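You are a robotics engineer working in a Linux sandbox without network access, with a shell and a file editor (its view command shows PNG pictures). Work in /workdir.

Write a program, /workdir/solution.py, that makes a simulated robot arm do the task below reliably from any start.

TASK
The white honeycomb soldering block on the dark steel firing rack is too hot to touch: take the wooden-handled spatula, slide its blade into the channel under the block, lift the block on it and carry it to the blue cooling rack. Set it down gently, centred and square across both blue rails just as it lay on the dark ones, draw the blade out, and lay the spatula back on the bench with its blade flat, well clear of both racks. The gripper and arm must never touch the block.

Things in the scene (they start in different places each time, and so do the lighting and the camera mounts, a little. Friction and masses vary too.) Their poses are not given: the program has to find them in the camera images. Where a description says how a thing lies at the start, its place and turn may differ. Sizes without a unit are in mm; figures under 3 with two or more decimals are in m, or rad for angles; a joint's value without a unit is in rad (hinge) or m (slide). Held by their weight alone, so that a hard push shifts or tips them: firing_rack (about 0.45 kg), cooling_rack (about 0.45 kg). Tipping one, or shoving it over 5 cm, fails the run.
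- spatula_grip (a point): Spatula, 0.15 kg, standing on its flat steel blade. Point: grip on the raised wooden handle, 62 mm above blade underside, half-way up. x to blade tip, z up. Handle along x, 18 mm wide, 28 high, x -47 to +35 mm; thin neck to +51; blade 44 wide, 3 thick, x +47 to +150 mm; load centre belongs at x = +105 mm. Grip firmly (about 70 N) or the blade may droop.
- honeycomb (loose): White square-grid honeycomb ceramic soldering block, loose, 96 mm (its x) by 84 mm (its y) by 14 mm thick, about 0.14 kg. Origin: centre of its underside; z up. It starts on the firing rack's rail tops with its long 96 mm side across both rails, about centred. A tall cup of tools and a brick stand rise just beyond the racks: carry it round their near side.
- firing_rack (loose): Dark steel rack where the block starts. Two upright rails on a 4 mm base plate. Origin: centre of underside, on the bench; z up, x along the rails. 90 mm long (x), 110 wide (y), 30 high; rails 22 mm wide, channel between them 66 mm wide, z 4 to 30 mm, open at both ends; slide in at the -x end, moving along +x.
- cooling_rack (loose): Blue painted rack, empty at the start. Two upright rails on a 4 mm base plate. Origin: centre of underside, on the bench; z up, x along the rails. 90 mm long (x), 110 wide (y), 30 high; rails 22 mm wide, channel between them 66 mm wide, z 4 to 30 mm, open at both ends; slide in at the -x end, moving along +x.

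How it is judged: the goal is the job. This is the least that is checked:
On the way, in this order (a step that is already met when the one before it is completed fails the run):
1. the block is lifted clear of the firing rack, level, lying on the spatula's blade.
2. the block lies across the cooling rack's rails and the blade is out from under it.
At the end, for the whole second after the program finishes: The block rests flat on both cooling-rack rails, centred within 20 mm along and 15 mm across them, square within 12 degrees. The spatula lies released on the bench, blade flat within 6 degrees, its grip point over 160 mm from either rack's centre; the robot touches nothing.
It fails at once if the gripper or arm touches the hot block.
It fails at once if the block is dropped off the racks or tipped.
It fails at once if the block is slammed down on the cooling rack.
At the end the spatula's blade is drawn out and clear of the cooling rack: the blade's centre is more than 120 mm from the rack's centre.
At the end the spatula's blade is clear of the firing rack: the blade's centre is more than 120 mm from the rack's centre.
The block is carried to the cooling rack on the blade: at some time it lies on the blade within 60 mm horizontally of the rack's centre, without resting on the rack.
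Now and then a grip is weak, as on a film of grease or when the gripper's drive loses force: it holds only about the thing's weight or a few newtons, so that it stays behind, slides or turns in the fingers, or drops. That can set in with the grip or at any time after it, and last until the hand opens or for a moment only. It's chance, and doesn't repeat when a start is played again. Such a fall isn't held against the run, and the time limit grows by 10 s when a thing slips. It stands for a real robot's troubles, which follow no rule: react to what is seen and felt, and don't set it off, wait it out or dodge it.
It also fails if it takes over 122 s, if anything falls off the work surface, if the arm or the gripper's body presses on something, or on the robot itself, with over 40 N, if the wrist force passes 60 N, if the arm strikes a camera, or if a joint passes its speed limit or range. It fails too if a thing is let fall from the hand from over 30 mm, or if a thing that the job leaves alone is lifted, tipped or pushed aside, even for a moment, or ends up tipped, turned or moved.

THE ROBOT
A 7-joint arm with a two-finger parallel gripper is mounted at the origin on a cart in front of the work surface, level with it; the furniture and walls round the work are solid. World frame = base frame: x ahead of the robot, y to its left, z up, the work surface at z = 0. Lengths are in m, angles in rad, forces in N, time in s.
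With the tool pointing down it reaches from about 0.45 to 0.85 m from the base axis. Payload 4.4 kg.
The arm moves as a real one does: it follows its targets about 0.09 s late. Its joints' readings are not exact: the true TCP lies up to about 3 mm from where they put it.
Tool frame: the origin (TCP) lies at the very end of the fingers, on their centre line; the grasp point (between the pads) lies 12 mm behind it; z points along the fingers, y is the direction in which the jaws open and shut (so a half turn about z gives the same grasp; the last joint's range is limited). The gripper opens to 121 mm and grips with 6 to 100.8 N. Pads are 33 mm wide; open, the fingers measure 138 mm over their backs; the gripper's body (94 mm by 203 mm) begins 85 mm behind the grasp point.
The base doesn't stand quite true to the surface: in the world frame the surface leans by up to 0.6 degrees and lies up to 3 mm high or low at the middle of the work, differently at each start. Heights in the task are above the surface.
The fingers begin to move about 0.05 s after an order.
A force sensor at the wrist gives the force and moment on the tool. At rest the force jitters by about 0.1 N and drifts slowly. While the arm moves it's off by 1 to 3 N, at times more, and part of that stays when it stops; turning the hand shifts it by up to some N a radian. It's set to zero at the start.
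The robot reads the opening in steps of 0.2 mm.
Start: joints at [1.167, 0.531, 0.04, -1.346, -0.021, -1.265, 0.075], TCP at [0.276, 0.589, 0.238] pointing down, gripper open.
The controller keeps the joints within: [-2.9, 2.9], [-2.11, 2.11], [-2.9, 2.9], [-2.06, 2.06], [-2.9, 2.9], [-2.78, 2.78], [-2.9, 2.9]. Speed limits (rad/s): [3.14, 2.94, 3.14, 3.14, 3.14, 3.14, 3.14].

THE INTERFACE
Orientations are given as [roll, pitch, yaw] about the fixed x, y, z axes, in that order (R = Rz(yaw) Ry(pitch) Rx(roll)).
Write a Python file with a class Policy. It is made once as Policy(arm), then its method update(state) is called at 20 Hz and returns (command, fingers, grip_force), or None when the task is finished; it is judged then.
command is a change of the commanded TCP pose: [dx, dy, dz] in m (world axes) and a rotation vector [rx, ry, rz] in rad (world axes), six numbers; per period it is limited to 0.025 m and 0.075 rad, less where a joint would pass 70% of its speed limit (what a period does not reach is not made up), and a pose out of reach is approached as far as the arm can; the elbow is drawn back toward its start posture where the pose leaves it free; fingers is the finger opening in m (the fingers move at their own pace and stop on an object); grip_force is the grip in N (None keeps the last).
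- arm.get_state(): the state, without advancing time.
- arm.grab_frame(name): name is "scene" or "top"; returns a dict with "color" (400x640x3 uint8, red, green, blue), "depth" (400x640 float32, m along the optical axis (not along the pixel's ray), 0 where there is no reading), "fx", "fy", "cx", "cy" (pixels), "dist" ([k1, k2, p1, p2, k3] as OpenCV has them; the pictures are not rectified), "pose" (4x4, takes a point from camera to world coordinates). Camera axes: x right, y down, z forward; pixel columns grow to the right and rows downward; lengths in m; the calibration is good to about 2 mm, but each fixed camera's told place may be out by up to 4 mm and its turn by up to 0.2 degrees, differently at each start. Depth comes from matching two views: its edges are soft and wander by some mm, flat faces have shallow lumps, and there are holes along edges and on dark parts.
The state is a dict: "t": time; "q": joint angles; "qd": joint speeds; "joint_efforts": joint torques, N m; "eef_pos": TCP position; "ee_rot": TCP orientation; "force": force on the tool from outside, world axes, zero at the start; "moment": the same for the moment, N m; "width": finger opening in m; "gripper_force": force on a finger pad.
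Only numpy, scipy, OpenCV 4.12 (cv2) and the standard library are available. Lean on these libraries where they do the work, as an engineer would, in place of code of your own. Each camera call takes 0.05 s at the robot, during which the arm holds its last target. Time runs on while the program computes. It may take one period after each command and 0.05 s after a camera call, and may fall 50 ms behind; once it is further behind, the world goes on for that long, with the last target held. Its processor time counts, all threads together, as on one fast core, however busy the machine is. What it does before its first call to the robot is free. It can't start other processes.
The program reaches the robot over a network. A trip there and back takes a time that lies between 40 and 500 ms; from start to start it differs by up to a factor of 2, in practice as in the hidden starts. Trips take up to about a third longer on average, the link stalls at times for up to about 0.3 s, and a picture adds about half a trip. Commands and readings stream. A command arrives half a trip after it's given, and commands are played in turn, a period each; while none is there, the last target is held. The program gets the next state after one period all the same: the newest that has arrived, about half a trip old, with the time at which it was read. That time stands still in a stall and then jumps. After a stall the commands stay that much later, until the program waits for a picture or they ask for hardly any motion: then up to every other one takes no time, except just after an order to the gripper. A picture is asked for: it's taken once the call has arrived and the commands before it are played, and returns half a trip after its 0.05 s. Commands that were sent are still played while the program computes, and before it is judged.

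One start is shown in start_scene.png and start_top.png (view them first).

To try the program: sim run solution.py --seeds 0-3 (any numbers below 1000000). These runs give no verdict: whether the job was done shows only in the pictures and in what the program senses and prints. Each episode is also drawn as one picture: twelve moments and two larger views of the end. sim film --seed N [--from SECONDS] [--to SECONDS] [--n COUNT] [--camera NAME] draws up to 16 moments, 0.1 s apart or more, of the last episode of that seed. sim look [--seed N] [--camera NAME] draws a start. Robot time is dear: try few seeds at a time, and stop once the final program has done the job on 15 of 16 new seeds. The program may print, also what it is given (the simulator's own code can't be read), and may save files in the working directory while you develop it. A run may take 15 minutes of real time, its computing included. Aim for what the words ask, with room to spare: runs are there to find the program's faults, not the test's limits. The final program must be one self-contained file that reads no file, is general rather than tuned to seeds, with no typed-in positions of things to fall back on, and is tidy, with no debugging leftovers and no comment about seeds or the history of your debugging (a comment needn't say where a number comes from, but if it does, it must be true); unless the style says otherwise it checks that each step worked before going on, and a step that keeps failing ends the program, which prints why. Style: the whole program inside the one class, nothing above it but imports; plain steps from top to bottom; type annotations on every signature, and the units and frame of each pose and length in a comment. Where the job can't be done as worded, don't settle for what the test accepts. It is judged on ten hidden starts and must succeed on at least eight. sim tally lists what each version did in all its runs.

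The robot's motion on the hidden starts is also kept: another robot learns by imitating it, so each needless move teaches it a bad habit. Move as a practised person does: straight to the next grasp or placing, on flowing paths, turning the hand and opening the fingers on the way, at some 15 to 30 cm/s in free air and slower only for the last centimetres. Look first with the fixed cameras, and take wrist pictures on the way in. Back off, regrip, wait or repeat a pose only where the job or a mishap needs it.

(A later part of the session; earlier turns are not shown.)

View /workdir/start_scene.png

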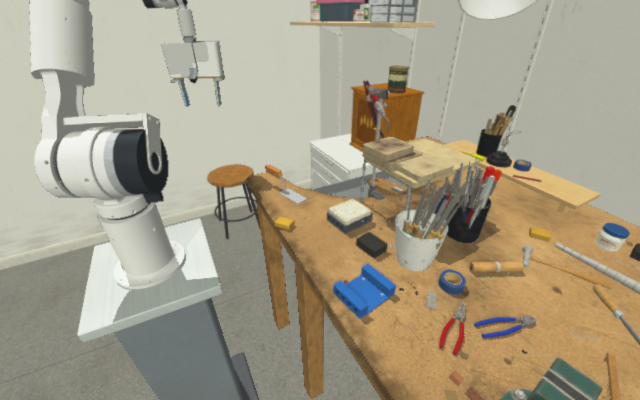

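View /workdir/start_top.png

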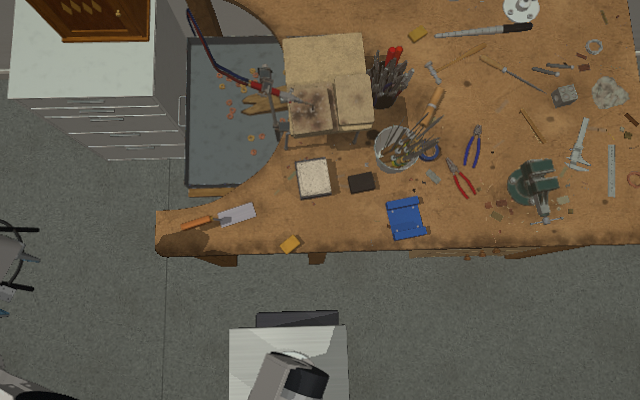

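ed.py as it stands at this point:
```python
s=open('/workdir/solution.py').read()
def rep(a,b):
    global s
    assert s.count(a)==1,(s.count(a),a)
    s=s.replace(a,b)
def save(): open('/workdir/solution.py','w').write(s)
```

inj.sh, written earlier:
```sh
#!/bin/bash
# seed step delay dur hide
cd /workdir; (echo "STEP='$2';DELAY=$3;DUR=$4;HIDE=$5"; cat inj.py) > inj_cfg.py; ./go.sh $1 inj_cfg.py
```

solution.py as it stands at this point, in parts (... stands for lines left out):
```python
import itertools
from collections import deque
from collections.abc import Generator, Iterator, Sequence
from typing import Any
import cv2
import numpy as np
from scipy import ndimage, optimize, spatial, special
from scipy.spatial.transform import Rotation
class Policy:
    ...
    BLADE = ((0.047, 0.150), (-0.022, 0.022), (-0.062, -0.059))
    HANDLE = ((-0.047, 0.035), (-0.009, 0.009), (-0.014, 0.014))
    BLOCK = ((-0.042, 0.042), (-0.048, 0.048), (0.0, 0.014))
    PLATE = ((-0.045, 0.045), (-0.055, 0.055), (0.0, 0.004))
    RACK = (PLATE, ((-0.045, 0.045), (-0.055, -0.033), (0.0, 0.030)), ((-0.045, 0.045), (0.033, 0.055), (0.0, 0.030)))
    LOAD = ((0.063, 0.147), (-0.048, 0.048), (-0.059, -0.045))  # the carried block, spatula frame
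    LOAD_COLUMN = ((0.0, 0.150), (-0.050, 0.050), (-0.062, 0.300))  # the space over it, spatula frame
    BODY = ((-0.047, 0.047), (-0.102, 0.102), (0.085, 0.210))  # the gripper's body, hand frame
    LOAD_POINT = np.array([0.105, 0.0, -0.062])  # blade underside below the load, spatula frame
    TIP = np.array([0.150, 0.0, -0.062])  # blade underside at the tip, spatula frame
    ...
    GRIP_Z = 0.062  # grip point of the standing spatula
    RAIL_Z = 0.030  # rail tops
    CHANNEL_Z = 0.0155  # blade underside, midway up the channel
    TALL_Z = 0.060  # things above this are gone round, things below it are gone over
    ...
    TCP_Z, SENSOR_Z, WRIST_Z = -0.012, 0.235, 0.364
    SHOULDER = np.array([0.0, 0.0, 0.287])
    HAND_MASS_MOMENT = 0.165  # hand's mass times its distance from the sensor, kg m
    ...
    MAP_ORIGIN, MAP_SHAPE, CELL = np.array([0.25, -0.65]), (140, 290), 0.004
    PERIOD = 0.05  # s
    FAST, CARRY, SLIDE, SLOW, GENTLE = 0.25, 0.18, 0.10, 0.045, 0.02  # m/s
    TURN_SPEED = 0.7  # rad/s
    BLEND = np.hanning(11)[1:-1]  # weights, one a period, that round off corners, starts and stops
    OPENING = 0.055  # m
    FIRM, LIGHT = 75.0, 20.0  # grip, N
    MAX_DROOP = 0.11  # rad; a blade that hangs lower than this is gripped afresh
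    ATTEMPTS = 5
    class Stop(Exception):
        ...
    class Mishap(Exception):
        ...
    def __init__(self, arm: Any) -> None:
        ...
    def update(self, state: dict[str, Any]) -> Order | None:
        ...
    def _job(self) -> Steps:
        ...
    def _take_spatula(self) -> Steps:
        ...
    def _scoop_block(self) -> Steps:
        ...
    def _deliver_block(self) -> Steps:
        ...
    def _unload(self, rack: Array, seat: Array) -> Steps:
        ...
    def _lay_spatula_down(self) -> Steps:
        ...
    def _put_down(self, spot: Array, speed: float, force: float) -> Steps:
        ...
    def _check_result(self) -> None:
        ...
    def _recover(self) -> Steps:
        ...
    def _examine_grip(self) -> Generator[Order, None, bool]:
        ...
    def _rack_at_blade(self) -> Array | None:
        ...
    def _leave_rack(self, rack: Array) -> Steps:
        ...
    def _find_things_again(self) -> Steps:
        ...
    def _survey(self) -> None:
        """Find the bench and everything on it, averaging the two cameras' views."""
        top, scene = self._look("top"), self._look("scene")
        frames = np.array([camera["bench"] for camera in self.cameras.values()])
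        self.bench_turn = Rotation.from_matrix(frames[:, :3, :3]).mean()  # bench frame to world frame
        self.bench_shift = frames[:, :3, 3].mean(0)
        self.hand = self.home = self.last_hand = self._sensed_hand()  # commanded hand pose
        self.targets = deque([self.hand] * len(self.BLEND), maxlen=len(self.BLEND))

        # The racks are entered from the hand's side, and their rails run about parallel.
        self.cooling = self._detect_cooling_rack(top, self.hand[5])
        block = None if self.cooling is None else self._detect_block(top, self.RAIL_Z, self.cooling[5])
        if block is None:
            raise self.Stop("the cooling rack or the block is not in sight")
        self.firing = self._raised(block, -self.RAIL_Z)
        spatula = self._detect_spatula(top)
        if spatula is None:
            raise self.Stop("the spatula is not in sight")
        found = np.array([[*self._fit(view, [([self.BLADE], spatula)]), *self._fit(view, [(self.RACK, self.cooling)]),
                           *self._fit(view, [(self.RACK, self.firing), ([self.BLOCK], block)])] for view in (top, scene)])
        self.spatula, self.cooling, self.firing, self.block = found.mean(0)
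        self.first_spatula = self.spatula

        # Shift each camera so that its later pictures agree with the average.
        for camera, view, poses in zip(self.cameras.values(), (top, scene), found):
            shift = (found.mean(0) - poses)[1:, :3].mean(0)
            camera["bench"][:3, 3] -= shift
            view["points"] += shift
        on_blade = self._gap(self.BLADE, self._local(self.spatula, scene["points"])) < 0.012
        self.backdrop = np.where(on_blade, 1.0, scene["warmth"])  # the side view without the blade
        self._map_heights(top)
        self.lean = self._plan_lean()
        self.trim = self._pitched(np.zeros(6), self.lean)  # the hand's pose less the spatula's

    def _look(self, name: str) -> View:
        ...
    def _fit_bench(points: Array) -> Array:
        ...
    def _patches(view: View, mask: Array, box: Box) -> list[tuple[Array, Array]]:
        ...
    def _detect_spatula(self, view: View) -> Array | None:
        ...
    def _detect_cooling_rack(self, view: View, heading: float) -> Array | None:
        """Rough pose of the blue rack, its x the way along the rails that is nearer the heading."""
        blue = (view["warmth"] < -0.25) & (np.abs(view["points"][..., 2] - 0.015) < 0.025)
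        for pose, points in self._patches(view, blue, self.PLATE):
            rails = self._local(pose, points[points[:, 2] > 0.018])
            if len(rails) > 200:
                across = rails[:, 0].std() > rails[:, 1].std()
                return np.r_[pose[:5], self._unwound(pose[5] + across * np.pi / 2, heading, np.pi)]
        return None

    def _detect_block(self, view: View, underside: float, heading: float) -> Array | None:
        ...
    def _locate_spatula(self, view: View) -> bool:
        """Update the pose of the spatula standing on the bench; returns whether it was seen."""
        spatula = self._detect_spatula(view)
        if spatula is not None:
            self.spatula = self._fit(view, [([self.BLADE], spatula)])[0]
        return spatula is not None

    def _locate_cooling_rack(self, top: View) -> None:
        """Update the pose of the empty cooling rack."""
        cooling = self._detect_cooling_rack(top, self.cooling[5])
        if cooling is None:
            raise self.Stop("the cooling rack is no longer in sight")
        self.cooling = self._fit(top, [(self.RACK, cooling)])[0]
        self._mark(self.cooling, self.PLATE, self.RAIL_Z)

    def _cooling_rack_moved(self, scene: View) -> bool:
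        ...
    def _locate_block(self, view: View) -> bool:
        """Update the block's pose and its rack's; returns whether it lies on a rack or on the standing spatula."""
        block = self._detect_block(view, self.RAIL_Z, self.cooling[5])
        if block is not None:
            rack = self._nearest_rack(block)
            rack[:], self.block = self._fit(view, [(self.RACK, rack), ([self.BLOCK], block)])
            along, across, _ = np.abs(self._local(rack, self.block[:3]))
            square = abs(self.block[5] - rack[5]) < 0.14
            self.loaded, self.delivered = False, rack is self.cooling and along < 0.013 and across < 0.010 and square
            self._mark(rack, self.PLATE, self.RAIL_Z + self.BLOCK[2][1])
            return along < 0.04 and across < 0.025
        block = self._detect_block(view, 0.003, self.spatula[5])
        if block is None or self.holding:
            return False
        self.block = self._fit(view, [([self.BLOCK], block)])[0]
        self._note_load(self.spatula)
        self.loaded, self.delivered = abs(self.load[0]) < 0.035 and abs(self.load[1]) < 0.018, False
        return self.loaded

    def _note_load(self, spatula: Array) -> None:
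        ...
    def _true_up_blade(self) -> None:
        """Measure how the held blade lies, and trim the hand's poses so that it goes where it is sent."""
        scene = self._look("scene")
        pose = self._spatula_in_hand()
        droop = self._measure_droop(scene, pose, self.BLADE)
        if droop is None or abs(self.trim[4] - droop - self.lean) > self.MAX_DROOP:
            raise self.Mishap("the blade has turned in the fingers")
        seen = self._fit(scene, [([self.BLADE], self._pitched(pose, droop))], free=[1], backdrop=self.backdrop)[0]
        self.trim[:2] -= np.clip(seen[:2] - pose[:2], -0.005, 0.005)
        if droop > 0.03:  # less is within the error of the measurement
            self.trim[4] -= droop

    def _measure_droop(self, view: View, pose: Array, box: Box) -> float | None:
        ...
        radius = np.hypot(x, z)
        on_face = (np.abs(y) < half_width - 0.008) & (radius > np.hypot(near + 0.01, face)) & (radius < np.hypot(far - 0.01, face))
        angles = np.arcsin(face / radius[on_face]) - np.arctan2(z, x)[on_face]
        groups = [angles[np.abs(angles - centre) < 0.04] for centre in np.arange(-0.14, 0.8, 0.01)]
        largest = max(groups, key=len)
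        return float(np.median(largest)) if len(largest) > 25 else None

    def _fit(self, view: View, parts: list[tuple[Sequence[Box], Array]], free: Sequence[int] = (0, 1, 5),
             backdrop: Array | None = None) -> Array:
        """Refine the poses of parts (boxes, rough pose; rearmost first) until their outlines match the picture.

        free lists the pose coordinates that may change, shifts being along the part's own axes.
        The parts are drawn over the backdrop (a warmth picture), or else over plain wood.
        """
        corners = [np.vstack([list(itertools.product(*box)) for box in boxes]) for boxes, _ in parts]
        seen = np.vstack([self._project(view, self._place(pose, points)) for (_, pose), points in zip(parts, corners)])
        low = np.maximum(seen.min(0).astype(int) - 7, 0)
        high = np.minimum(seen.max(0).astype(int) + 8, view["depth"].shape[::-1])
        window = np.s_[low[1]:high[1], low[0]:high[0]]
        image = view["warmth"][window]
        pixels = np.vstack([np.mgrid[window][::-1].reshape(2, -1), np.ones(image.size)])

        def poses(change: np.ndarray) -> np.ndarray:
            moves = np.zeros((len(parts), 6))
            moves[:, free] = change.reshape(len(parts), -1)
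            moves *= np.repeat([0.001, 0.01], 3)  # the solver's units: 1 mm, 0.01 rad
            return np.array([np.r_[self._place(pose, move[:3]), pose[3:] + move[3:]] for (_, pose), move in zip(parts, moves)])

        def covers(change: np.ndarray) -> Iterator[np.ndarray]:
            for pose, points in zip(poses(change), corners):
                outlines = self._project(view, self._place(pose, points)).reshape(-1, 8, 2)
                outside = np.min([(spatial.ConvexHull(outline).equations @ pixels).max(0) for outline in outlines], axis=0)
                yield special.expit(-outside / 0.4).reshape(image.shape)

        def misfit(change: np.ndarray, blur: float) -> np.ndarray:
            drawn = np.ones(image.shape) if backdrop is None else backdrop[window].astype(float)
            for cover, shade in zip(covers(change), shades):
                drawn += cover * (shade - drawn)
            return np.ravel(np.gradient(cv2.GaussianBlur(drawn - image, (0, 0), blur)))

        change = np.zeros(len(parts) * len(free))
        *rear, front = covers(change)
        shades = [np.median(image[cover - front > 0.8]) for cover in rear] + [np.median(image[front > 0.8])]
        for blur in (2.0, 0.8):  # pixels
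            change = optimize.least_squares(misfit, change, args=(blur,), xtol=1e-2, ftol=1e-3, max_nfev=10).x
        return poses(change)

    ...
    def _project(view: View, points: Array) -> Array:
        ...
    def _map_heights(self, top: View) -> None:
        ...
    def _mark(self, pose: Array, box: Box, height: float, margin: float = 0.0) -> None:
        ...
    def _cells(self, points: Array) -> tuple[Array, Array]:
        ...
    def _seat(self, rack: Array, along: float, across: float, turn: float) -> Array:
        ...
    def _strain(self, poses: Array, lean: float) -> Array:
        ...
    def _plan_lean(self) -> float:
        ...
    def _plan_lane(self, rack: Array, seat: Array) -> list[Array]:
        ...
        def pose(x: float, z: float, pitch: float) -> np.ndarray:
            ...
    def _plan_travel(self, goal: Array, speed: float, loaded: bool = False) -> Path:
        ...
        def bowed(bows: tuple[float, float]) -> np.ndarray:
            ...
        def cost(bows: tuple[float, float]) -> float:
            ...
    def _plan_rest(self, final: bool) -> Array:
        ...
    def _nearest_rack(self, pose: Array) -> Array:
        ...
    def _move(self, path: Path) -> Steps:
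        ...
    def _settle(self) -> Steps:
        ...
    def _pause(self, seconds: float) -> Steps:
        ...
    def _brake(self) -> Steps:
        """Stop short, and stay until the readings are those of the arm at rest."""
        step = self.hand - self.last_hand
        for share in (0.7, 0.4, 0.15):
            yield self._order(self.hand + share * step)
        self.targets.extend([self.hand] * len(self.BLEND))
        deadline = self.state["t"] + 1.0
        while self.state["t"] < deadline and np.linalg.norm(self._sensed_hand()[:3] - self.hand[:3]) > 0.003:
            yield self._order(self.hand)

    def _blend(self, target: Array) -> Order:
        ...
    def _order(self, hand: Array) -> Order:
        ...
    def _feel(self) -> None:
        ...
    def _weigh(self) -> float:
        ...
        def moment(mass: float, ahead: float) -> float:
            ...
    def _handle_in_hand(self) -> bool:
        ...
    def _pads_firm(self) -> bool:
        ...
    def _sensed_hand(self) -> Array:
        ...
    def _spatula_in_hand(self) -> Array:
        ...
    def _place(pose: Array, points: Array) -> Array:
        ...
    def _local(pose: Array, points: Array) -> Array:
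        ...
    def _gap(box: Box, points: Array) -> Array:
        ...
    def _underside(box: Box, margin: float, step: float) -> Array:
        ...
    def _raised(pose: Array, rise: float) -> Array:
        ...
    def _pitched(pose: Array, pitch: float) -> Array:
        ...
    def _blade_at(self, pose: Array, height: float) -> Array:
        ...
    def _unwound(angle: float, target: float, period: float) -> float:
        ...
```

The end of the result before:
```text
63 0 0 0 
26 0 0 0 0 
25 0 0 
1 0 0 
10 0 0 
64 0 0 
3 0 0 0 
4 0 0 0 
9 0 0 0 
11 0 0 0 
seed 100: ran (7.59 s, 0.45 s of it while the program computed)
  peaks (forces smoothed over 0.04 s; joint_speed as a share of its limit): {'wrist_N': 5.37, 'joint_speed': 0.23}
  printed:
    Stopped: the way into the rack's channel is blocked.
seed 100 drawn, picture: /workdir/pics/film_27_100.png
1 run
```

```bash
cd /workdir; OMP_NUM_THREADS=1 python3 t_plan.py 100 2>&1 | tail -2; python3 - <<'E'
import pickle,cv2,numpy as np
L=pickle.load(open('/workdir/data/r100.pkl','rb'));V=L['vars']
h=cv2.resize(cv2.applyColorMap(np.clip((V['heights']+.01)/.06*255,0,255).astype(np.uint8),cv2.COLORMAP_TURBO)[::-1,::-1],None,fx=4,fy=4,interpolation=0)
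t=cv2.resize(L['frames'][0][2]['color'][110:280,160:450,::-1],None,fx=4,fy=4,interpolation=cv2.INTER_CUBIC)
cv2.imwrite('/workdir/pics/m.png',np.vstack([h,t]));print(V['firing'],V['cooling'],V['block'],V['spatula'])
E
```

View /workdir/pics/m.png

```text
Stopped: the way into the rack's channel is blocked.
100 T 2.85 cpu [0.47] lean -28 gap 372 236 reach 0.51 [] scene det [ 0.2 -0.9  1.5] [-0.9 10.3  5.1]
[ 0.53934222 -0.11594164  0.          0.          0.         -3.21043157] [ 0.46942939 -0.4286285   0.          0.          0.         -2.84735862] [ 0.55281745 -0.12431035  0.03        0.          0.         -3.29729785] [ 0.36907695  0.27312837  0.062       0.          0.         -1.00471717]
```

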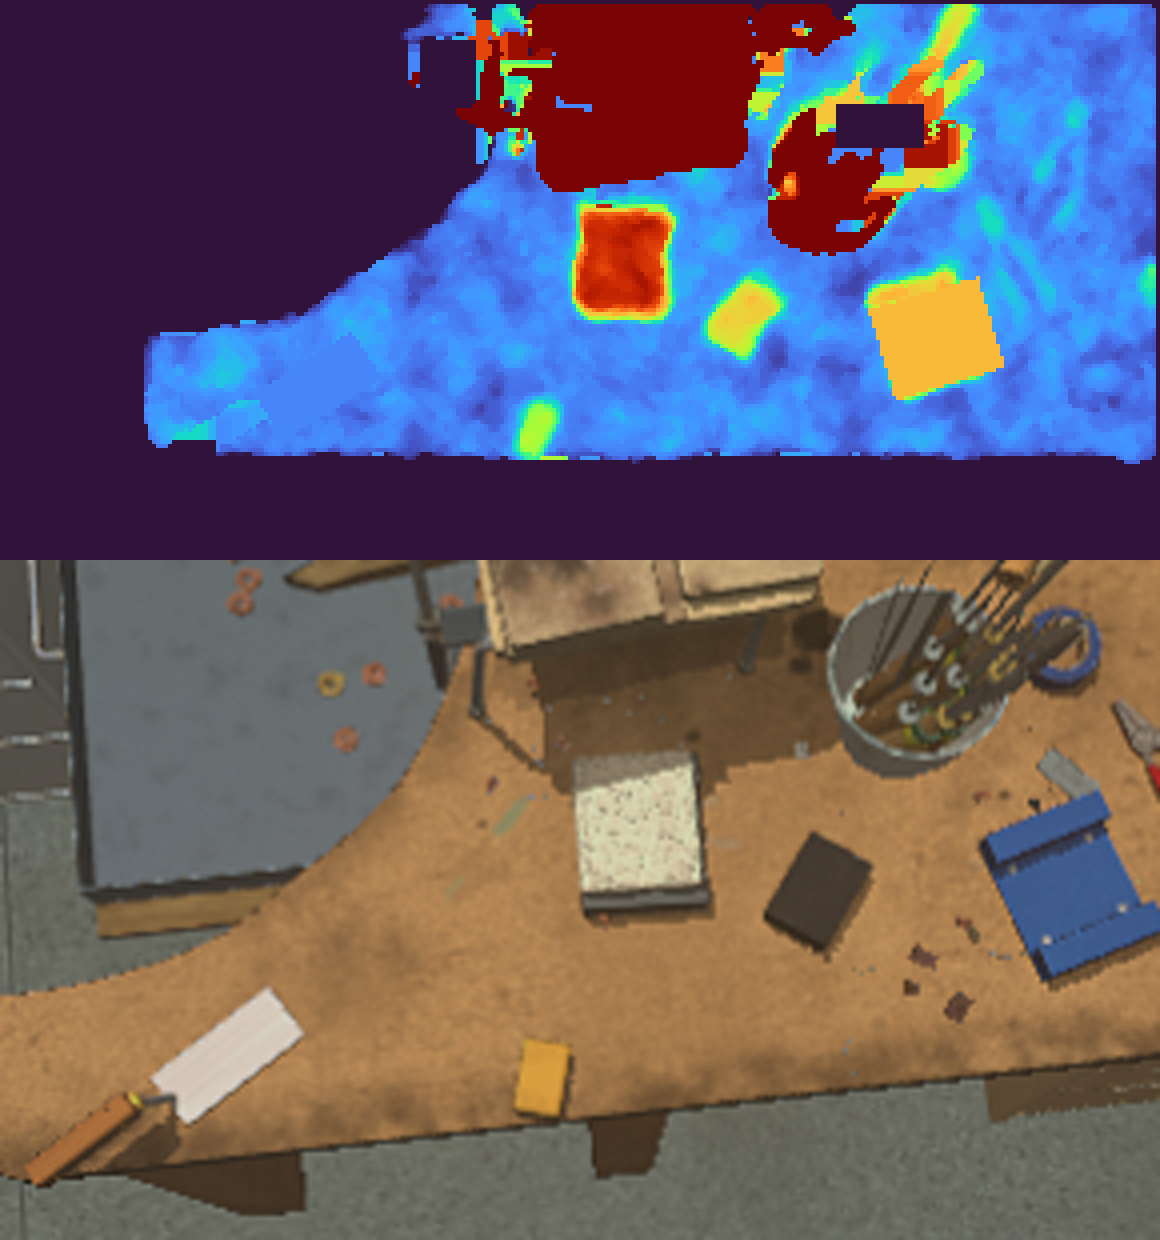

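```bash
cd /workdir; cat > t_w.py <<'E'
import solution,pickle,sys,os,numpy as np,cv2,glob,re
class Arm:
    def __init__(s,k):
        if os.path.exists(f'data/s{k}.pkl'): s.st,fr=pickle.load(open(f'data/s{k}.pkl','rb')); s.fr={n:fr[n][0] for n in fr}
        else: L=pickle.load(open(f'data/r{k}.pkl','rb')); s.st=L['start']; s.fr={f[0]:f[2] for f in L['frames'][:2]}
    def grab_frame(s,n): return dict(s.fr[n])
    def get_state(s): return s.st
SEEDS=sorted({int(re.findall(r'\d+',f)[0]) for f in glob.glob('data/[rs][0-9]*.pkl')})
if __name__=='__main__':
  o=[]
  for k in SEEDS:
    p=solution.Policy(Arm(k));p._survey();v=p._look('top');r=[]
    for pose,box in((p.cooling,((-.03,.03),(-.04,.04),(-.01,.04))),(p.block,((-.03,.03),(-.03,.03),(0,.03))),(p.spatula,((.06,.14),(-.015,.015),(-.08,-.05))),(p.spatula,((-.03,.03),(-.005,.005),(0,.03)))):
        m=p._gap(box,p._local(pose,v['points']))==0;r.append(np.percentile(v['warmth'][m],[10,50,90]).round(2))
    print(k,*r)
    if k in(100,6,10): o.append(cv2.resize(cv2.applyColorMap(np.clip((v['warmth'][110:280,160:480]+1)/2.5*255,0,255).astype(np.uint8),cv2.COLORMAP_TURBO),None,fx=2.5,fy=2.5,interpolation=0))
  cv2.imwrite('pics/m.png',np.vstack(o))
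E
python3 t_w.py; python3 - <<'E'
import cv2,numpy as np
R=[]
for s in range(12,72):
    c=cv2.imread(f'/workdir/looks/{s}.png')[110:270,145:465].astype(np.float32);w=(c[...,2]-c[...,0])/(c[...,2]+c[...,0]+8)
    wood=np.median(w[w>np.percentile(w,55)]);R.append((round(float(np.sort(w.ravel())[600]/wood),2),round(float(wood),2),s))
print(sorted(R)[-8:],sorted(R)[:3])
E
```

View /workdir/pics/m.png

```text
0 [-1.6  -1.57 -1.53] [0.32 0.33 0.34] [0.06 0.07 0.08] [1.39 1.41 1.42]
1 [-1.4  -1.37 -1.33] [0.38 0.39 0.4 ] [0.12 0.13 0.14] [1.38 1.4  1.42]
2 [-1.53 -1.5  -1.46] [0.34 0.35 0.35] [0.11 0.12 0.13] [1.39 1.41 1.43]
3 [-1.7  -1.66 -1.62] [0.3  0.31 0.32] [0.07 0.08 0.09] [1.38 1.4  1.42]
4 [-1.58 -1.55 -1.52] [0.06 0.11 0.16] [0.01 0.04 0.06] [1.35 1.37 1.39]
5 [-1.48 -1.45 -1.43] [0.08 0.13 0.19] [-0.04 -0.02  0.  ] [1.38 1.4  1.41]
6 [-1.26 -1.23 -0.87] [0.07 0.12 0.18] [-0.07 -0.04 -0.03] [1.35 1.37 1.38]
7 [-1.63 -1.6  -1.56] [0.2  0.24 0.29] [0.08 0.09 0.1 ] [1.4  1.42 1.44]
8 [-1.39 -1.36 -1.33] [0.12 0.17 0.23] [-0.14 -0.12 -0.1 ] [1.33 1.34 1.36]
9 [-1.61 -1.58 -1.55] [0.18 0.23 0.28] [0.06 0.06 0.07] [1.43 1.44 1.46]
10 [-1.3  -1.27 -1.14] [0.36 0.37 0.38] [0.05 0.06 0.07] [1.32 1.34 1.35]
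11 [-1.59 -1.56 -1.51] [0.31 0.32 0.33] [0.07 0.07 0.08] [1.4  1.42 1.44]
25 [-1.2  -1.12 -0.84] [0.35 0.36 0.37] [0.11 0.12 0.13] [1.31 1.33 1.35]
26 [-1.53 -1.5  -1.39] [0.26 0.27 0.28] [-0.03 -0.02 -0.01] [1.41 1.43 1.44]
63 [-1.36 -1.34 -1.12] [0.33 0.35 0.36] [0.06 0.07 0.08] [1.34 1.36 1.38]
64 [-1.65 -1.62 -1.59] [0.03 0.08 0.14] [-0.11 -0.1  -0.09] [1.36 1.4  1.43]
100 [-1.05 -1.03 -0.47] [0.28 0.32 0.36] [0.16 0.19 0.19] [1.27 1.29 1.31]
[(-1.19, 0.33, 25), (-1.17, 0.33, 58), (-1.13, 0.34, 60), (-1.05, 0.36, 34), (-1.04, 0.34, 35), (-1.03, 0.38, 17), (-0.99, 0.33, 68), (-0.64, 0.34, 71)] [(-1.86, 0.31, 33), (-1.84, 0.32, 61), (-1.8, 0.32, 32)]
```

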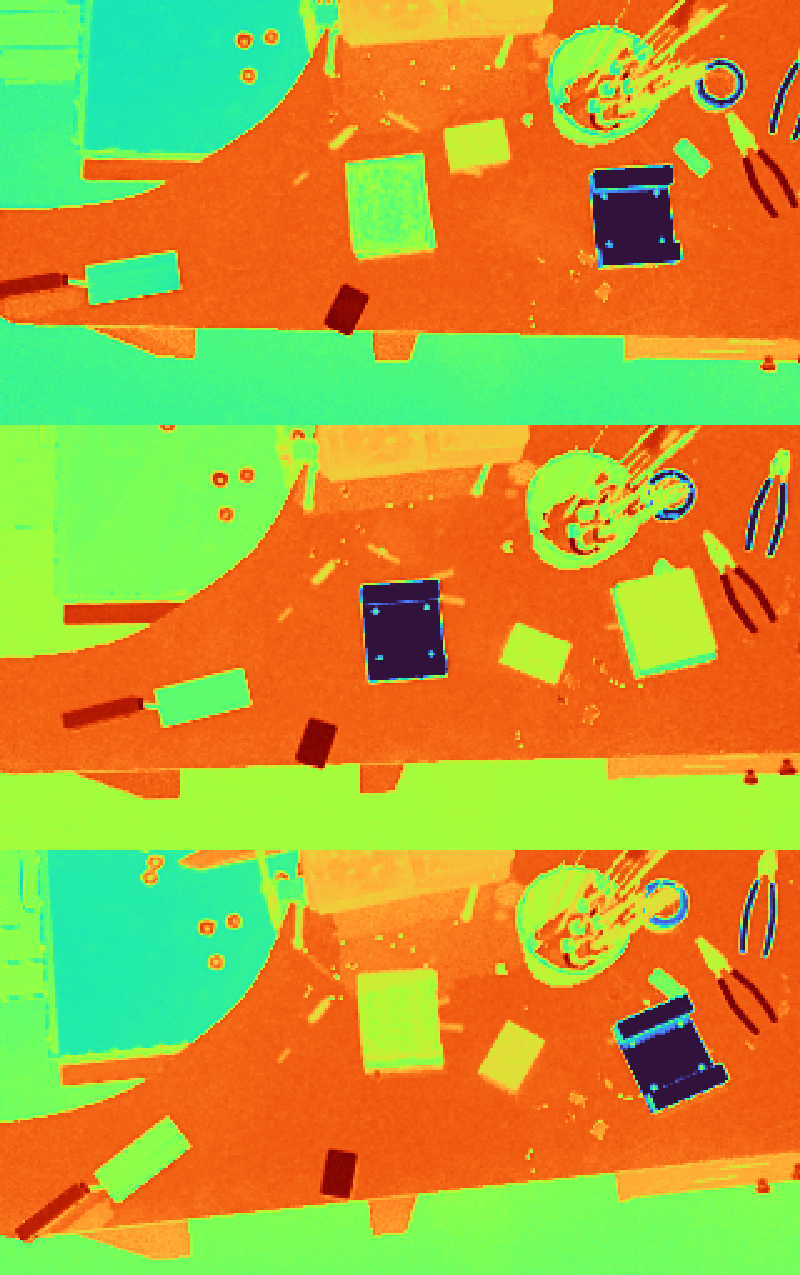

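```bash
cd /workdir; python3 - <<'E'
from ed import *
rep('''        blue = (view["warmth"] < -0.25) & (np.abs(view["points"][..., 2] - 0.015) < 0.025)
''','''        low = np.abs(view["points"][..., 2] - 0.015) < 0.025
        paint = np.sort(view["warmth"][low])[500]  # the rack covers over twice as many pixels
        blue = ndimage.binary_closing(low & (view["warmth"] < paint / 2), np.ones((7, 7))) & low
''')
rep('''        # The racks are entered from the hand's side, and their rails run about parallel.
        self.cooling = self._detect_cooling_rack(top, self.hand[5])
        block = None if self.cooling is None else self._detect_block(top, self.RAIL_Z, self.cooling[5])
        if block is None:
            raise self.Stop("the cooling rack or the block is not in sight")
        self.firing = self._raised(block, -self.RAIL_Z)
''','''        # The racks are entered from the hand's side. The block's outline tells which way its rack's rails run.
        self.cooling = self._detect_cooling_rack(top, self.hand[5])
        block = self._detect_block(top, self.RAIL_Z, self.hand[5])
        if self.cooling is None or block is None:
            raise self.Stop("the cooling rack or the block is not in sight")
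        ways = [np.r_[block[:5], self._unwound(block[5] + turn, self.hand[5], np.pi)] for turn in (0, np.pi / 2)]
        fits = [self._match(top, [(self.RACK, self._raised(way, -self.RAIL_Z)), ([self.BLOCK], way)]) for way in ways]
        (self.firing, block), _ = min(fits, key=lambda fit: fit[1])
''')
rep('''        found = np.array([[*self._fit(view, [([self.BLADE], spatula)]), *self._fit(view, [(self.RACK, self.cooling)]),
                           *self._fit(view, [(self.RACK, self.firing), ([self.BLOCK], block)])] for view in (top, scene)])
''','''        groups = [([self.BLADE], spatula)], [(self.RACK, self.cooling)], [(self.RACK, self.firing), ([self.BLOCK], block)]
        found = np.array([np.vstack([self._match(view, parts)[0] for parts in groups]) for view in (top, scene)])
''')
rep("self.spatula = self._fit(view, [([self.BLADE], spatula)])[0]","(self.spatula,), _ = self._match(view, [([self.BLADE], spatula)])")
rep("self.cooling = self._fit(top, [(self.RACK, cooling)])[0]","(self.cooling,), _ = self._match(top, [(self.RACK, cooling)])")
rep("rack[:], self.block = self._fit(view, [(self.RACK, rack), ([self.BLOCK], block)])","(rack[:], self.block), _ = self._match(view, [(self.RACK, rack), ([self.BLOCK], block)])")
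rep("self.block = self._fit(view, [([self.BLOCK], block)])[0]","(self.block,), _ = self._match(view, [([self.BLOCK], block)])")
rep("seen = self._fit(scene, [([self.BLADE], self._pitched(pose, droop))], free=[1], backdrop=self.backdrop)[0]","(seen,), _ = self._match(scene, [([self.BLADE], self._pitched(pose, droop))], free=[1], backdrop=self.backdrop)")
rep('''    def _fit(self, view: View, parts: list[tuple[Sequence[Box], Array]], free: Sequence[int] = (0, 1, 5),
             backdrop: Array | None = None) -> Array:''','''    def _match(self, view: View, parts: list[tuple[Sequence[Box], Array]], free: Sequence[int] = (0, 1, 5),
               backdrop: Array | None = None) -> tuple[Array, float]:''')
rep('''or else over plain wood.
''','''or else over plain wood.
        Returns the poses and the misfit that remains.
''')
rep('''            change = optimize.least_squares(misfit, change, args=(blur,), xtol=1e-2, ftol=1e-3, max_nfev=10).x
        return poses(change)''','''            result = optimize.least_squares(misfit, change, args=(blur,), xtol=1e-2, ftol=1e-3, max_nfev=10)
            change = result.x
        return poses(change), result.cost''')
rep('''        block = self._detect_block(view, self.RAIL_Z, self.cooling[5])
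        if block is not None:
            rack = self._nearest_rack(block)
''','''        block = self._detect_block(view, self.RAIL_Z, self.block[5])
        if block is not None:
            rack = self._nearest_rack(block)
            block[5] = self._unwound(block[5], rack[5], np.pi / 2)
''')
save()
E
cat > t_s.py <<'E'
from t_w import *
import time
np.set_printoptions(precision=1,suppress=True,linewidth=200)
U=np.array([1e3,1e3,57.3])
for k in SEEDS:
    p=solution.Policy(Arm(k));C=[];o=p._match
    def m(*a,**kw):
        r=o(*a,**kw);C.append(r);return r
    p._match=m;t=time.process_time();p._survey();t=time.process_time()-t
    top=np.vstack([c[0] for c in C[2:5]])[:,[0,1,5]]*U;sc=np.vstack([c[0] for c in C[5:8]])[:,[0,1,5]]*U;d=sc-top;d[:,:2]-=d[1:,:2].mean(0)
    print(k,round(t,2),'costs',sorted(round(c[1],2) for c in C[:2]),'yaws',top[:,2],'resid',*d)
E
OMP_NUM_THREADS=1 python3 t_s.py; ./inj.sh 100 _deliver_block 0.9 30 0
```

```text
0 0.48 costs [np.float64(1.63), np.float64(9.36)] yaws [-73.9 -77.2 -92.8 -90.2] resid [ 0.8 -0.5 -0.4] [-0.5  0.  -0.1] [0.7 0.6 0.2] [-0.2 -0.7 -1.1]
1 0.49 costs [np.float64(7.91), np.float64(10.64)] yaws [-83.8 -83.6 -67.6 -68.8] resid [-1.8 -1.9 -0.4] [-2.5 -1.3  0.1] [-2.1 -0.5  0. ] [ 4.6  1.8 -0.8]
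2 0.52 costs [np.float64(1.71), np.float64(10.57)] yaws [-60.4 -90.6 -83.2 -83.1] resid [-0.2  0.8 -0.2] [-0.2 -0.2 -0.2] [ 1.   2.3 -1.2] [-0.8 -2.1 -2. ]
3 0.52 costs [np.float64(4.4), np.float64(12.6)] yaws [-76.8 -88.3 -76.7 -77.1] resid [ 0.5 -0.4 -0.3] [-0.6 -0.4 -1.3] [ 0.8  0.3 -0.1] [-0.2  0.1 -0.1]
4 0.46 costs [np.float64(1.82), np.float64(12.24)] yaws [-73.5 -88.2 -91.8 -92. ] resid [-3.2  0.1  0.1] [-0.4 -1.5 -0. ] [-1.3  1.6  0.2] [ 1.6 -0.1  0.8]
5 0.53 costs [np.float64(4.06), np.float64(8.8)] yaws [-75.4 -90.7 -89.8 -90.2] resid [-3.3  1.9  0.2] [-0.9  0.8 -0.8] [0.8 0.1 0.5] [ 0.1 -0.9 -0.1]
6 0.5 costs [np.float64(3.09), np.float64(10.96)] yaws [-78.7 -85.  -81.2 -84.5] resid [ 1.7  1.8 -0.2] [ 0.3 -1.6 -0.2] [ 1.6  0.9 -0.5] [-1.9  0.6 -0.4]
7 0.45 costs [np.float64(4.07), np.float64(12.33)] yaws [-78.  -75.1 -96.3 -97.8] resid [ 2.6 -0.4 -0.7] [ 0.8 -1.3 -0.9] [ 0.5  0.9 -0.3] [-1.3  0.4 -1.2]
8 0.65 costs [np.float64(6.92), np.float64(7.2)] yaws [ -72.1  -77.2 -178.2 -178. ] resid [ 1.5  0.1 -0.4] [ 0.7 -3.6  0.1] [ 3.6 14.4 -3. ] [ -4.2 -10.8  -1.3]
9 0.46 costs [np.float64(2.62), np.float64(12.52)] yaws [-84.7 -73.4 -77.2 -79.7] resid [-0.4  1.2 -0.3] [-0.8 -0.4 -0.4] [0.6 0.8 0.8] [ 0.2 -0.5 -0.6]
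10 0.47 costs [np.float64(9.36), np.float64(13.99)] yaws [-77.1 -86.7 -78.2 -76.4] resid [ 1.   2.3 -0.2] [-0.   0.7 -0.6] [ 0.5 -0.1 -0.2] [-0.5 -0.6 -0.5]
11 0.51 costs [np.float64(2.14), np.float64(8.46)] yaws [-74.8 -89.  -99.4 -98.7] resid [ 0.4  0.2 -0.2] [-0.1 -0.7 -0. ] [ 0.9  0.8 -1.1] [-0.8 -0.1 -0.1]
25 0.52 costs [np.float64(1.11), np.float64(5.49)] yaws [-67.9 -75.7 -85.5 -90.4] resid [ 2.5 -0.5 -0.4] [-1.4  0.  -0.4] [ 1.3  0.2 -1.4] [ 0.1 -0.2  3.6]
26 0.46 costs [np.float64(7.78), np.float64(16.86)] yaws [-81.3 -88.3 -73.7 -71. ] resid [-0.3  2.4 -0.2] [ 1.4 -2.  -0.2] [ 1.2  2.5 -0.4] [-2.6 -0.5  0.3]
63 0.45 costs [np.float64(4.75), np.float64(7.92)] yaws [-78.3 -86.  -80.  -81.7] resid [ 1.5  1.9 -0.3] [ 0.1  0.4 -0.6] [ 0.3  0.5 -0.1] [-0.4 -1.  -1. ]
64 0.43 costs [np.float64(11.31), np.float64(18.5)] yaws [-89.8 -82.4 -79.2 -75.1] resid [-0.2 -1.4 -0.3] [-0.7 -0.9 -0.3] [0.5 1.  1.3] [ 0.2 -0.2 -0.7]
100 0.47 costs [np.float64(1.27), np.float64(5.43)] yaws [-57.4 -73.1 -92.3 -91.7] resid [ 1.3 -0.4 -0.3] [-1.3 -0.3 -0.5] [-0.6  0.6 -1.7] [ 1.9 -0.3 -1. ]
seed 100: ran (22.62 s, 0.41 s of it while the program computed)
  peaks (forces smoothed over 0.04 s; joint_speed as a share of its limit): {'wrist_N': 5.5, 'joint_speed': 0.34}
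  printed:
    At 10.1 s the grip gave way.
    Stopped: the block lies neither on a rack nor on the blade, and it is too hot to pick up.
seed 100 drawn, picture: /workdir/pics/film_28_100.png
1 run
```

```bash
cd /workdir; python3 - <<'E'
from ed import *
import ed,re
t=ed.s
rep(t[t.index("        # The racks are entered from the hand's side. The block"):t.index("        spatula = self._detect_spatula(top)\n        if spatula is None:\n            raise")],'''        # The racks are entered from the hand's side, and their rails run within 45 degrees of each other.
        self.cooling = self._detect_cooling_rack(top, self.hand[5])
        block = None if self.cooling is None else self._detect_block(top, self.RAIL_Z, self.cooling[5])
        if block is None:
            raise self.Stop("the cooling rack or the block is not in sight")
        self.firing = self._raised(block, -self.RAIL_Z)
''')
rep("self._match(view, parts)[0]","self._match(view, parts)")
rep("(self.spatula,), _ = self._match(view, [([self.BLADE], spatula)])","self.spatula = self._match(view, [([self.BLADE], spatula)])[0]")
rep("(self.cooling,), _ = self._match(top, [(self.RACK, cooling)])","self.cooling = self._match(top, [(self.RACK, cooling)])[0]")
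rep("(rack[:], self.block), _ =","rack[:], self.block =")
rep("(self.block,), _ = self._match(view, [([self.BLOCK], block)])","self.block = self._match(view, [([self.BLOCK], block)])[0]")
rep("(seen,), _ = self._match(scene, [([self.BLADE], self._pitched(pose, droop))], free=[1], backdrop=self.backdrop)","seen = self._match(scene, [([self.BLADE], self._pitched(pose, droop))], free=[1], backdrop=self.backdrop)[0]")
rep("-> tuple[Array, float]:","-> Array:")
rep("        Returns the poses and the misfit that remains.\n","")
rep('''            result = optimize.least_squares(misfit, change, args=(blur,), xtol=1e-2, ftol=1e-3, max_nfev=10)
            change = result.x
        return poses(change), result.cost''','''            change = optimize.least_squares(misfit, change, args=(blur,), xtol=1e-2, ftol=1e-3, max_nfev=10).x
        return poses(change)''')
save()
E
python3 lg.py 100; sim film --seed 100 --from 9.6 --to 17 --n 16 --camera scene; cat > fr.py <<'E'
import pickle,cv2,numpy as np,sys
L=pickle.load(open(f'/workdir/data/r{sys.argv[1]}.pkl','rb'));o=[]
for n,i,f,s in L['frames'][1:]:
    c=f['color'][130:350,230:470] if n=='scene' else f['color'][90:310,200:440]
    c=cv2.resize(c,None,fx=2.5,fy=2.5,interpolation=cv2.INTER_CUBIC);cv2.putText(c,f"{s['t']:.1f}",(5,25),0,.8,(255,0,0),2);o.append(c)
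while len(o)%3:o.append(o[0]*0)
cv2.imwrite('/workdir/pics/m.png',np.vstack([np.hstack(o[i:i+3]) for i in range(0,len(o),3)])[...,::-1])
E
python3 fr.py 100
```

View /workdir/pics/m.png

View /workdir/pics/g.png

```text
100 end err [-25.3  60.1  -3.3  -5.   -2.    4.5] [('top', 0, 0.41), ('scene', 0, 1.0), ('scene', 98, 6.84), ('scene', 174, 11.24), ('scene', 277, 17.04), ('top', 323, 19.98), ('scene', 324, 20.55), ('top', 324, 21.15)]
picture: /workdir/pics/part_2_100.png
```

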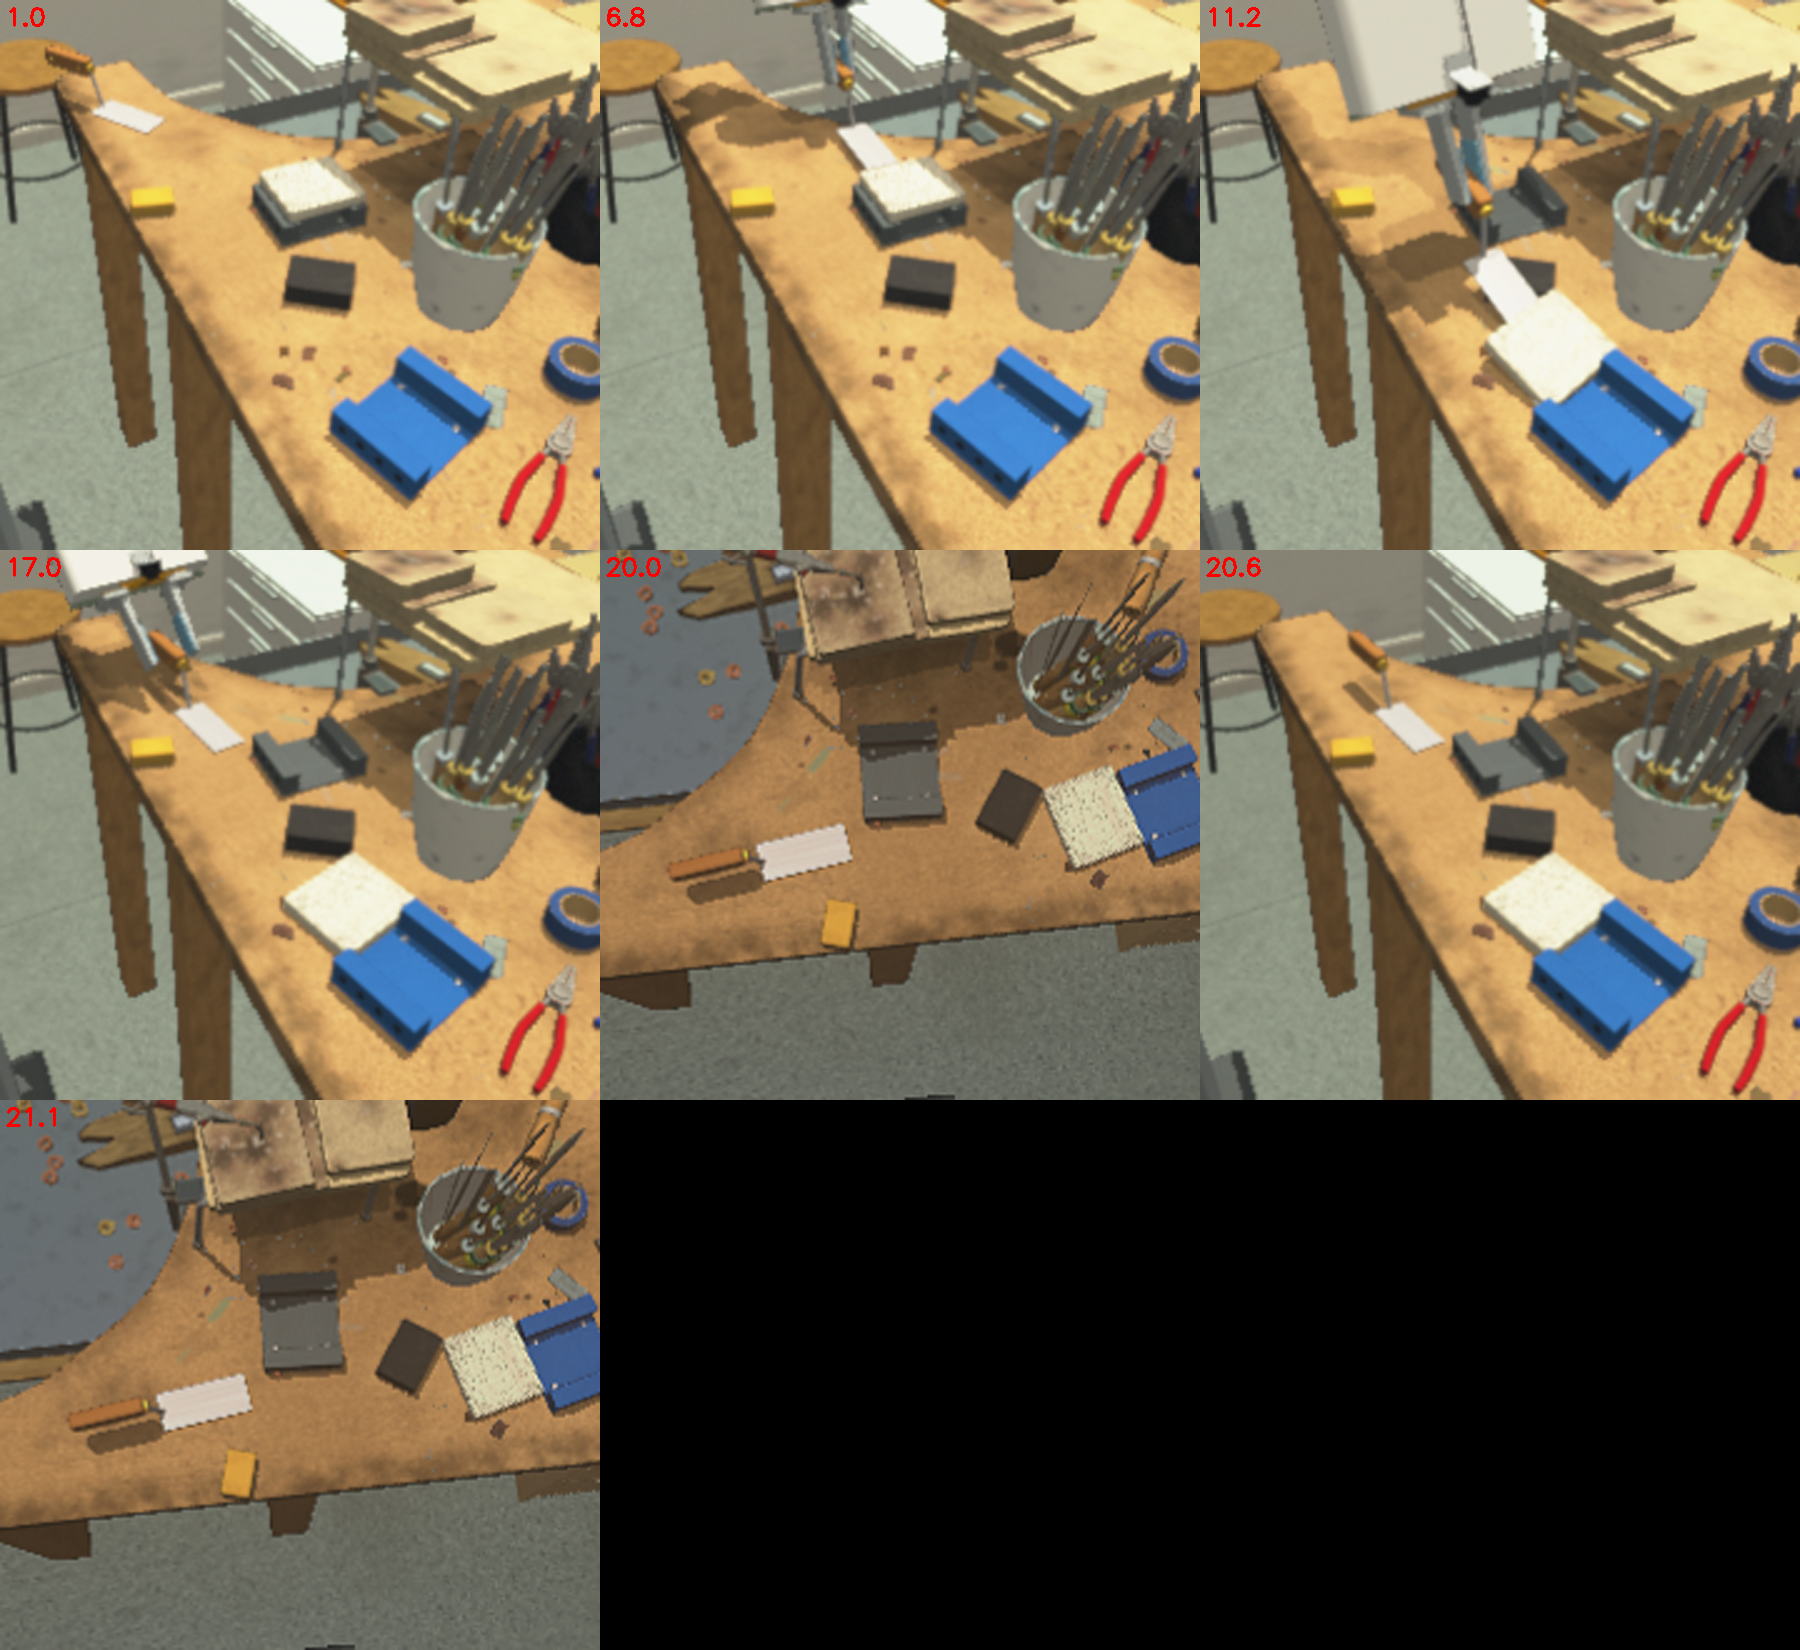

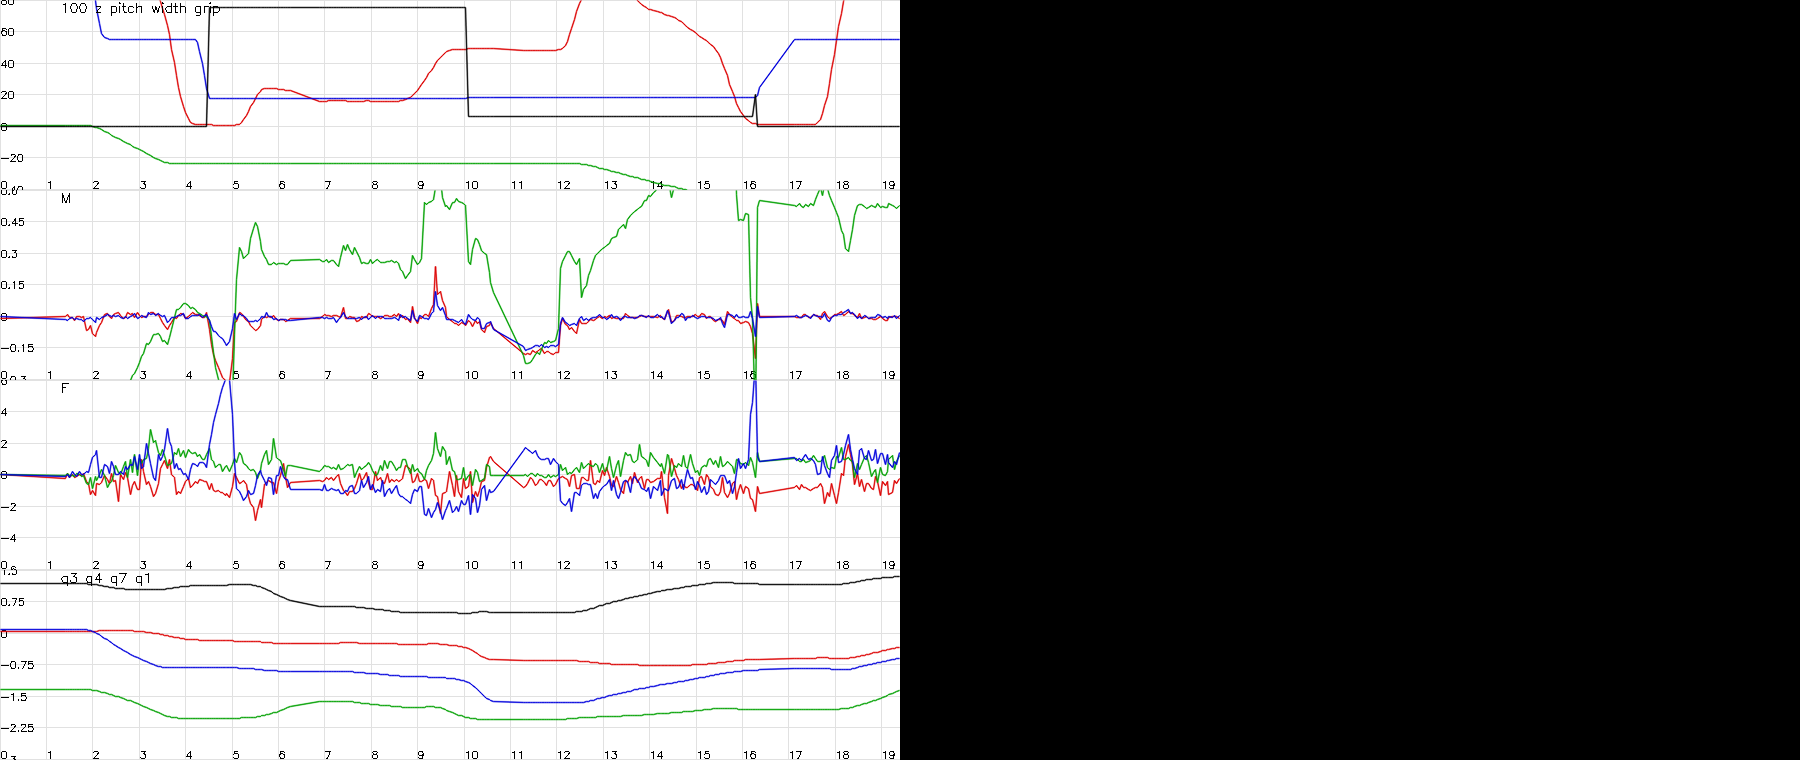

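```bash
cd /workdir; sim film --seed 100 --from 9.9 --to 11.0 --n 12 --camera scene
```

```text
picture: /workdir/pics/part_3_100.png
```

View /workdir/pics/part_3_100.png

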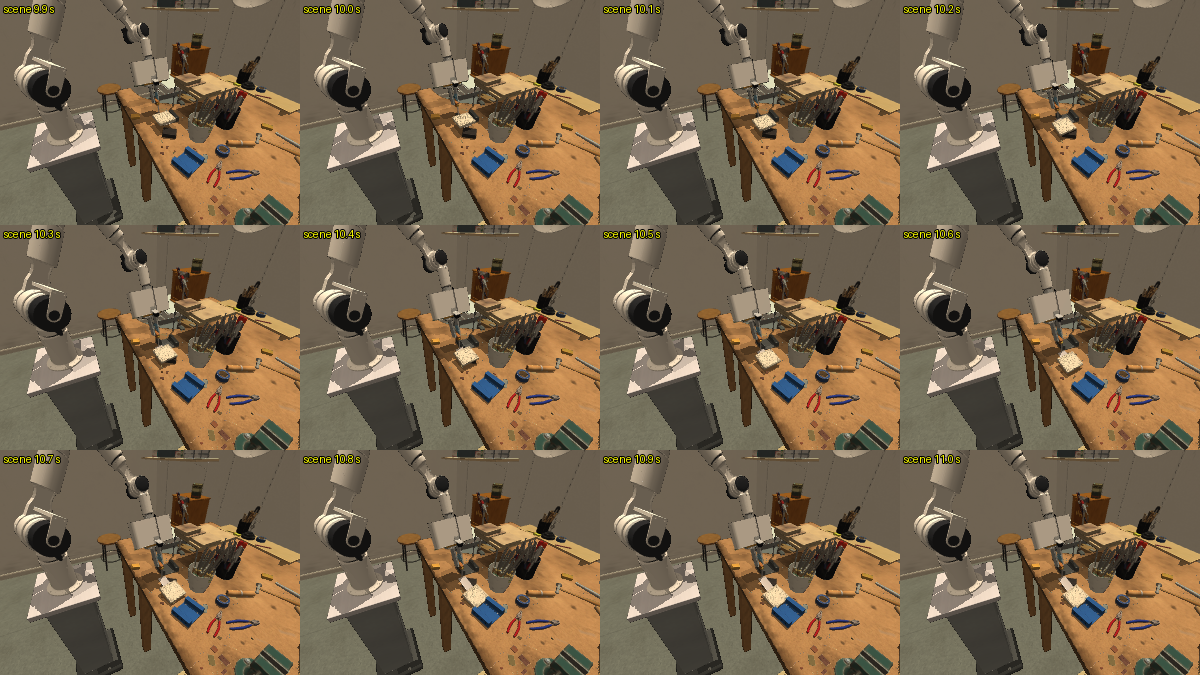

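```bash
cd /workdir; python3 - <<'E'
from ed import *
rep('''        """Stop short, and stay until the readings are those of the arm at rest."""
        step = self.hand - self.last_hand
        for share in (0.7, 0.4, 0.15):
''','''        """Stop short, more softly with the block on the blade, and stay until the readings are those at rest."""
        step = self.hand - self.last_hand
        for share in np.linspace(1, 0, 9 if self.loaded else 5)[1:-1]:
''')
save()
E
./inj.sh 71 _deliver_block 0.0 30 1; ./inj.sh 101 _deliver_block 0.9 0.1 0; ./inj.sh 102 _scoop_block 0.7 30 1; ./inj.sh 103 _unload 0.5 30 0
```

```text
seed 71: ran (20.24 s, 0.36 s of it while the program computed)
  peaks (forces smoothed over 0.04 s; joint_speed as a share of its limit): {'wrist_N': 4.48, 'joint_speed': 0.21}
  printed:
    At 9.0 s the load on the wrist changed unexpectedly.
    Stopped: the block lies neither on a rack nor on the blade, and it is too hot to pick up.
seed 71 drawn, picture: /workdir/pics/film_29_71.png
1 run
seed 101: ran (25.53 s, 0.34 s of it while the program computed)
  peaks (forces smoothed over 0.04 s; joint_speed as a share of its limit): {'wrist_N': 31.4, 'joint_speed': 0.28}
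  printed:
    At 11.2 s the grip gave way.
    Stopped: the block lies neither on a rack nor on the blade, and it is too hot to pick up.
seed 101 drawn, picture: /workdir/pics/film_30_101.png
1 run
seed 102: ran (17.71 s, 0.47 s of it while the program computed)
  peaks (forces smoothed over 0.04 s; joint_speed as a share of its limit): {'wrist_N': 5.54, 'joint_speed': 0.24}
  printed:
    At 8.3 s the load on the wrist changed unexpectedly.
    Stopped: the block lies neither on a rack nor on the blade, and it is too hot to pick up.
seed 102 drawn, picture: /workdir/pics/film_31_102.png
1 run
seed 103: ran (30.0 s, 0.53 s of it while the program computed)
  peaks (forces smoothed over 0.04 s; joint_speed as a share of its limit): {'wrist_N': 5.29, 'joint_speed': 0.39}
  printed:
    At 10.4 s the grip gave way.
    Done: the block is -0.6 mm along, -1.4 mm across and 0.3 deg off the rack's centre.
seed 103 drawn, picture: /workdir/pics/film_32_103.png
1 run
```

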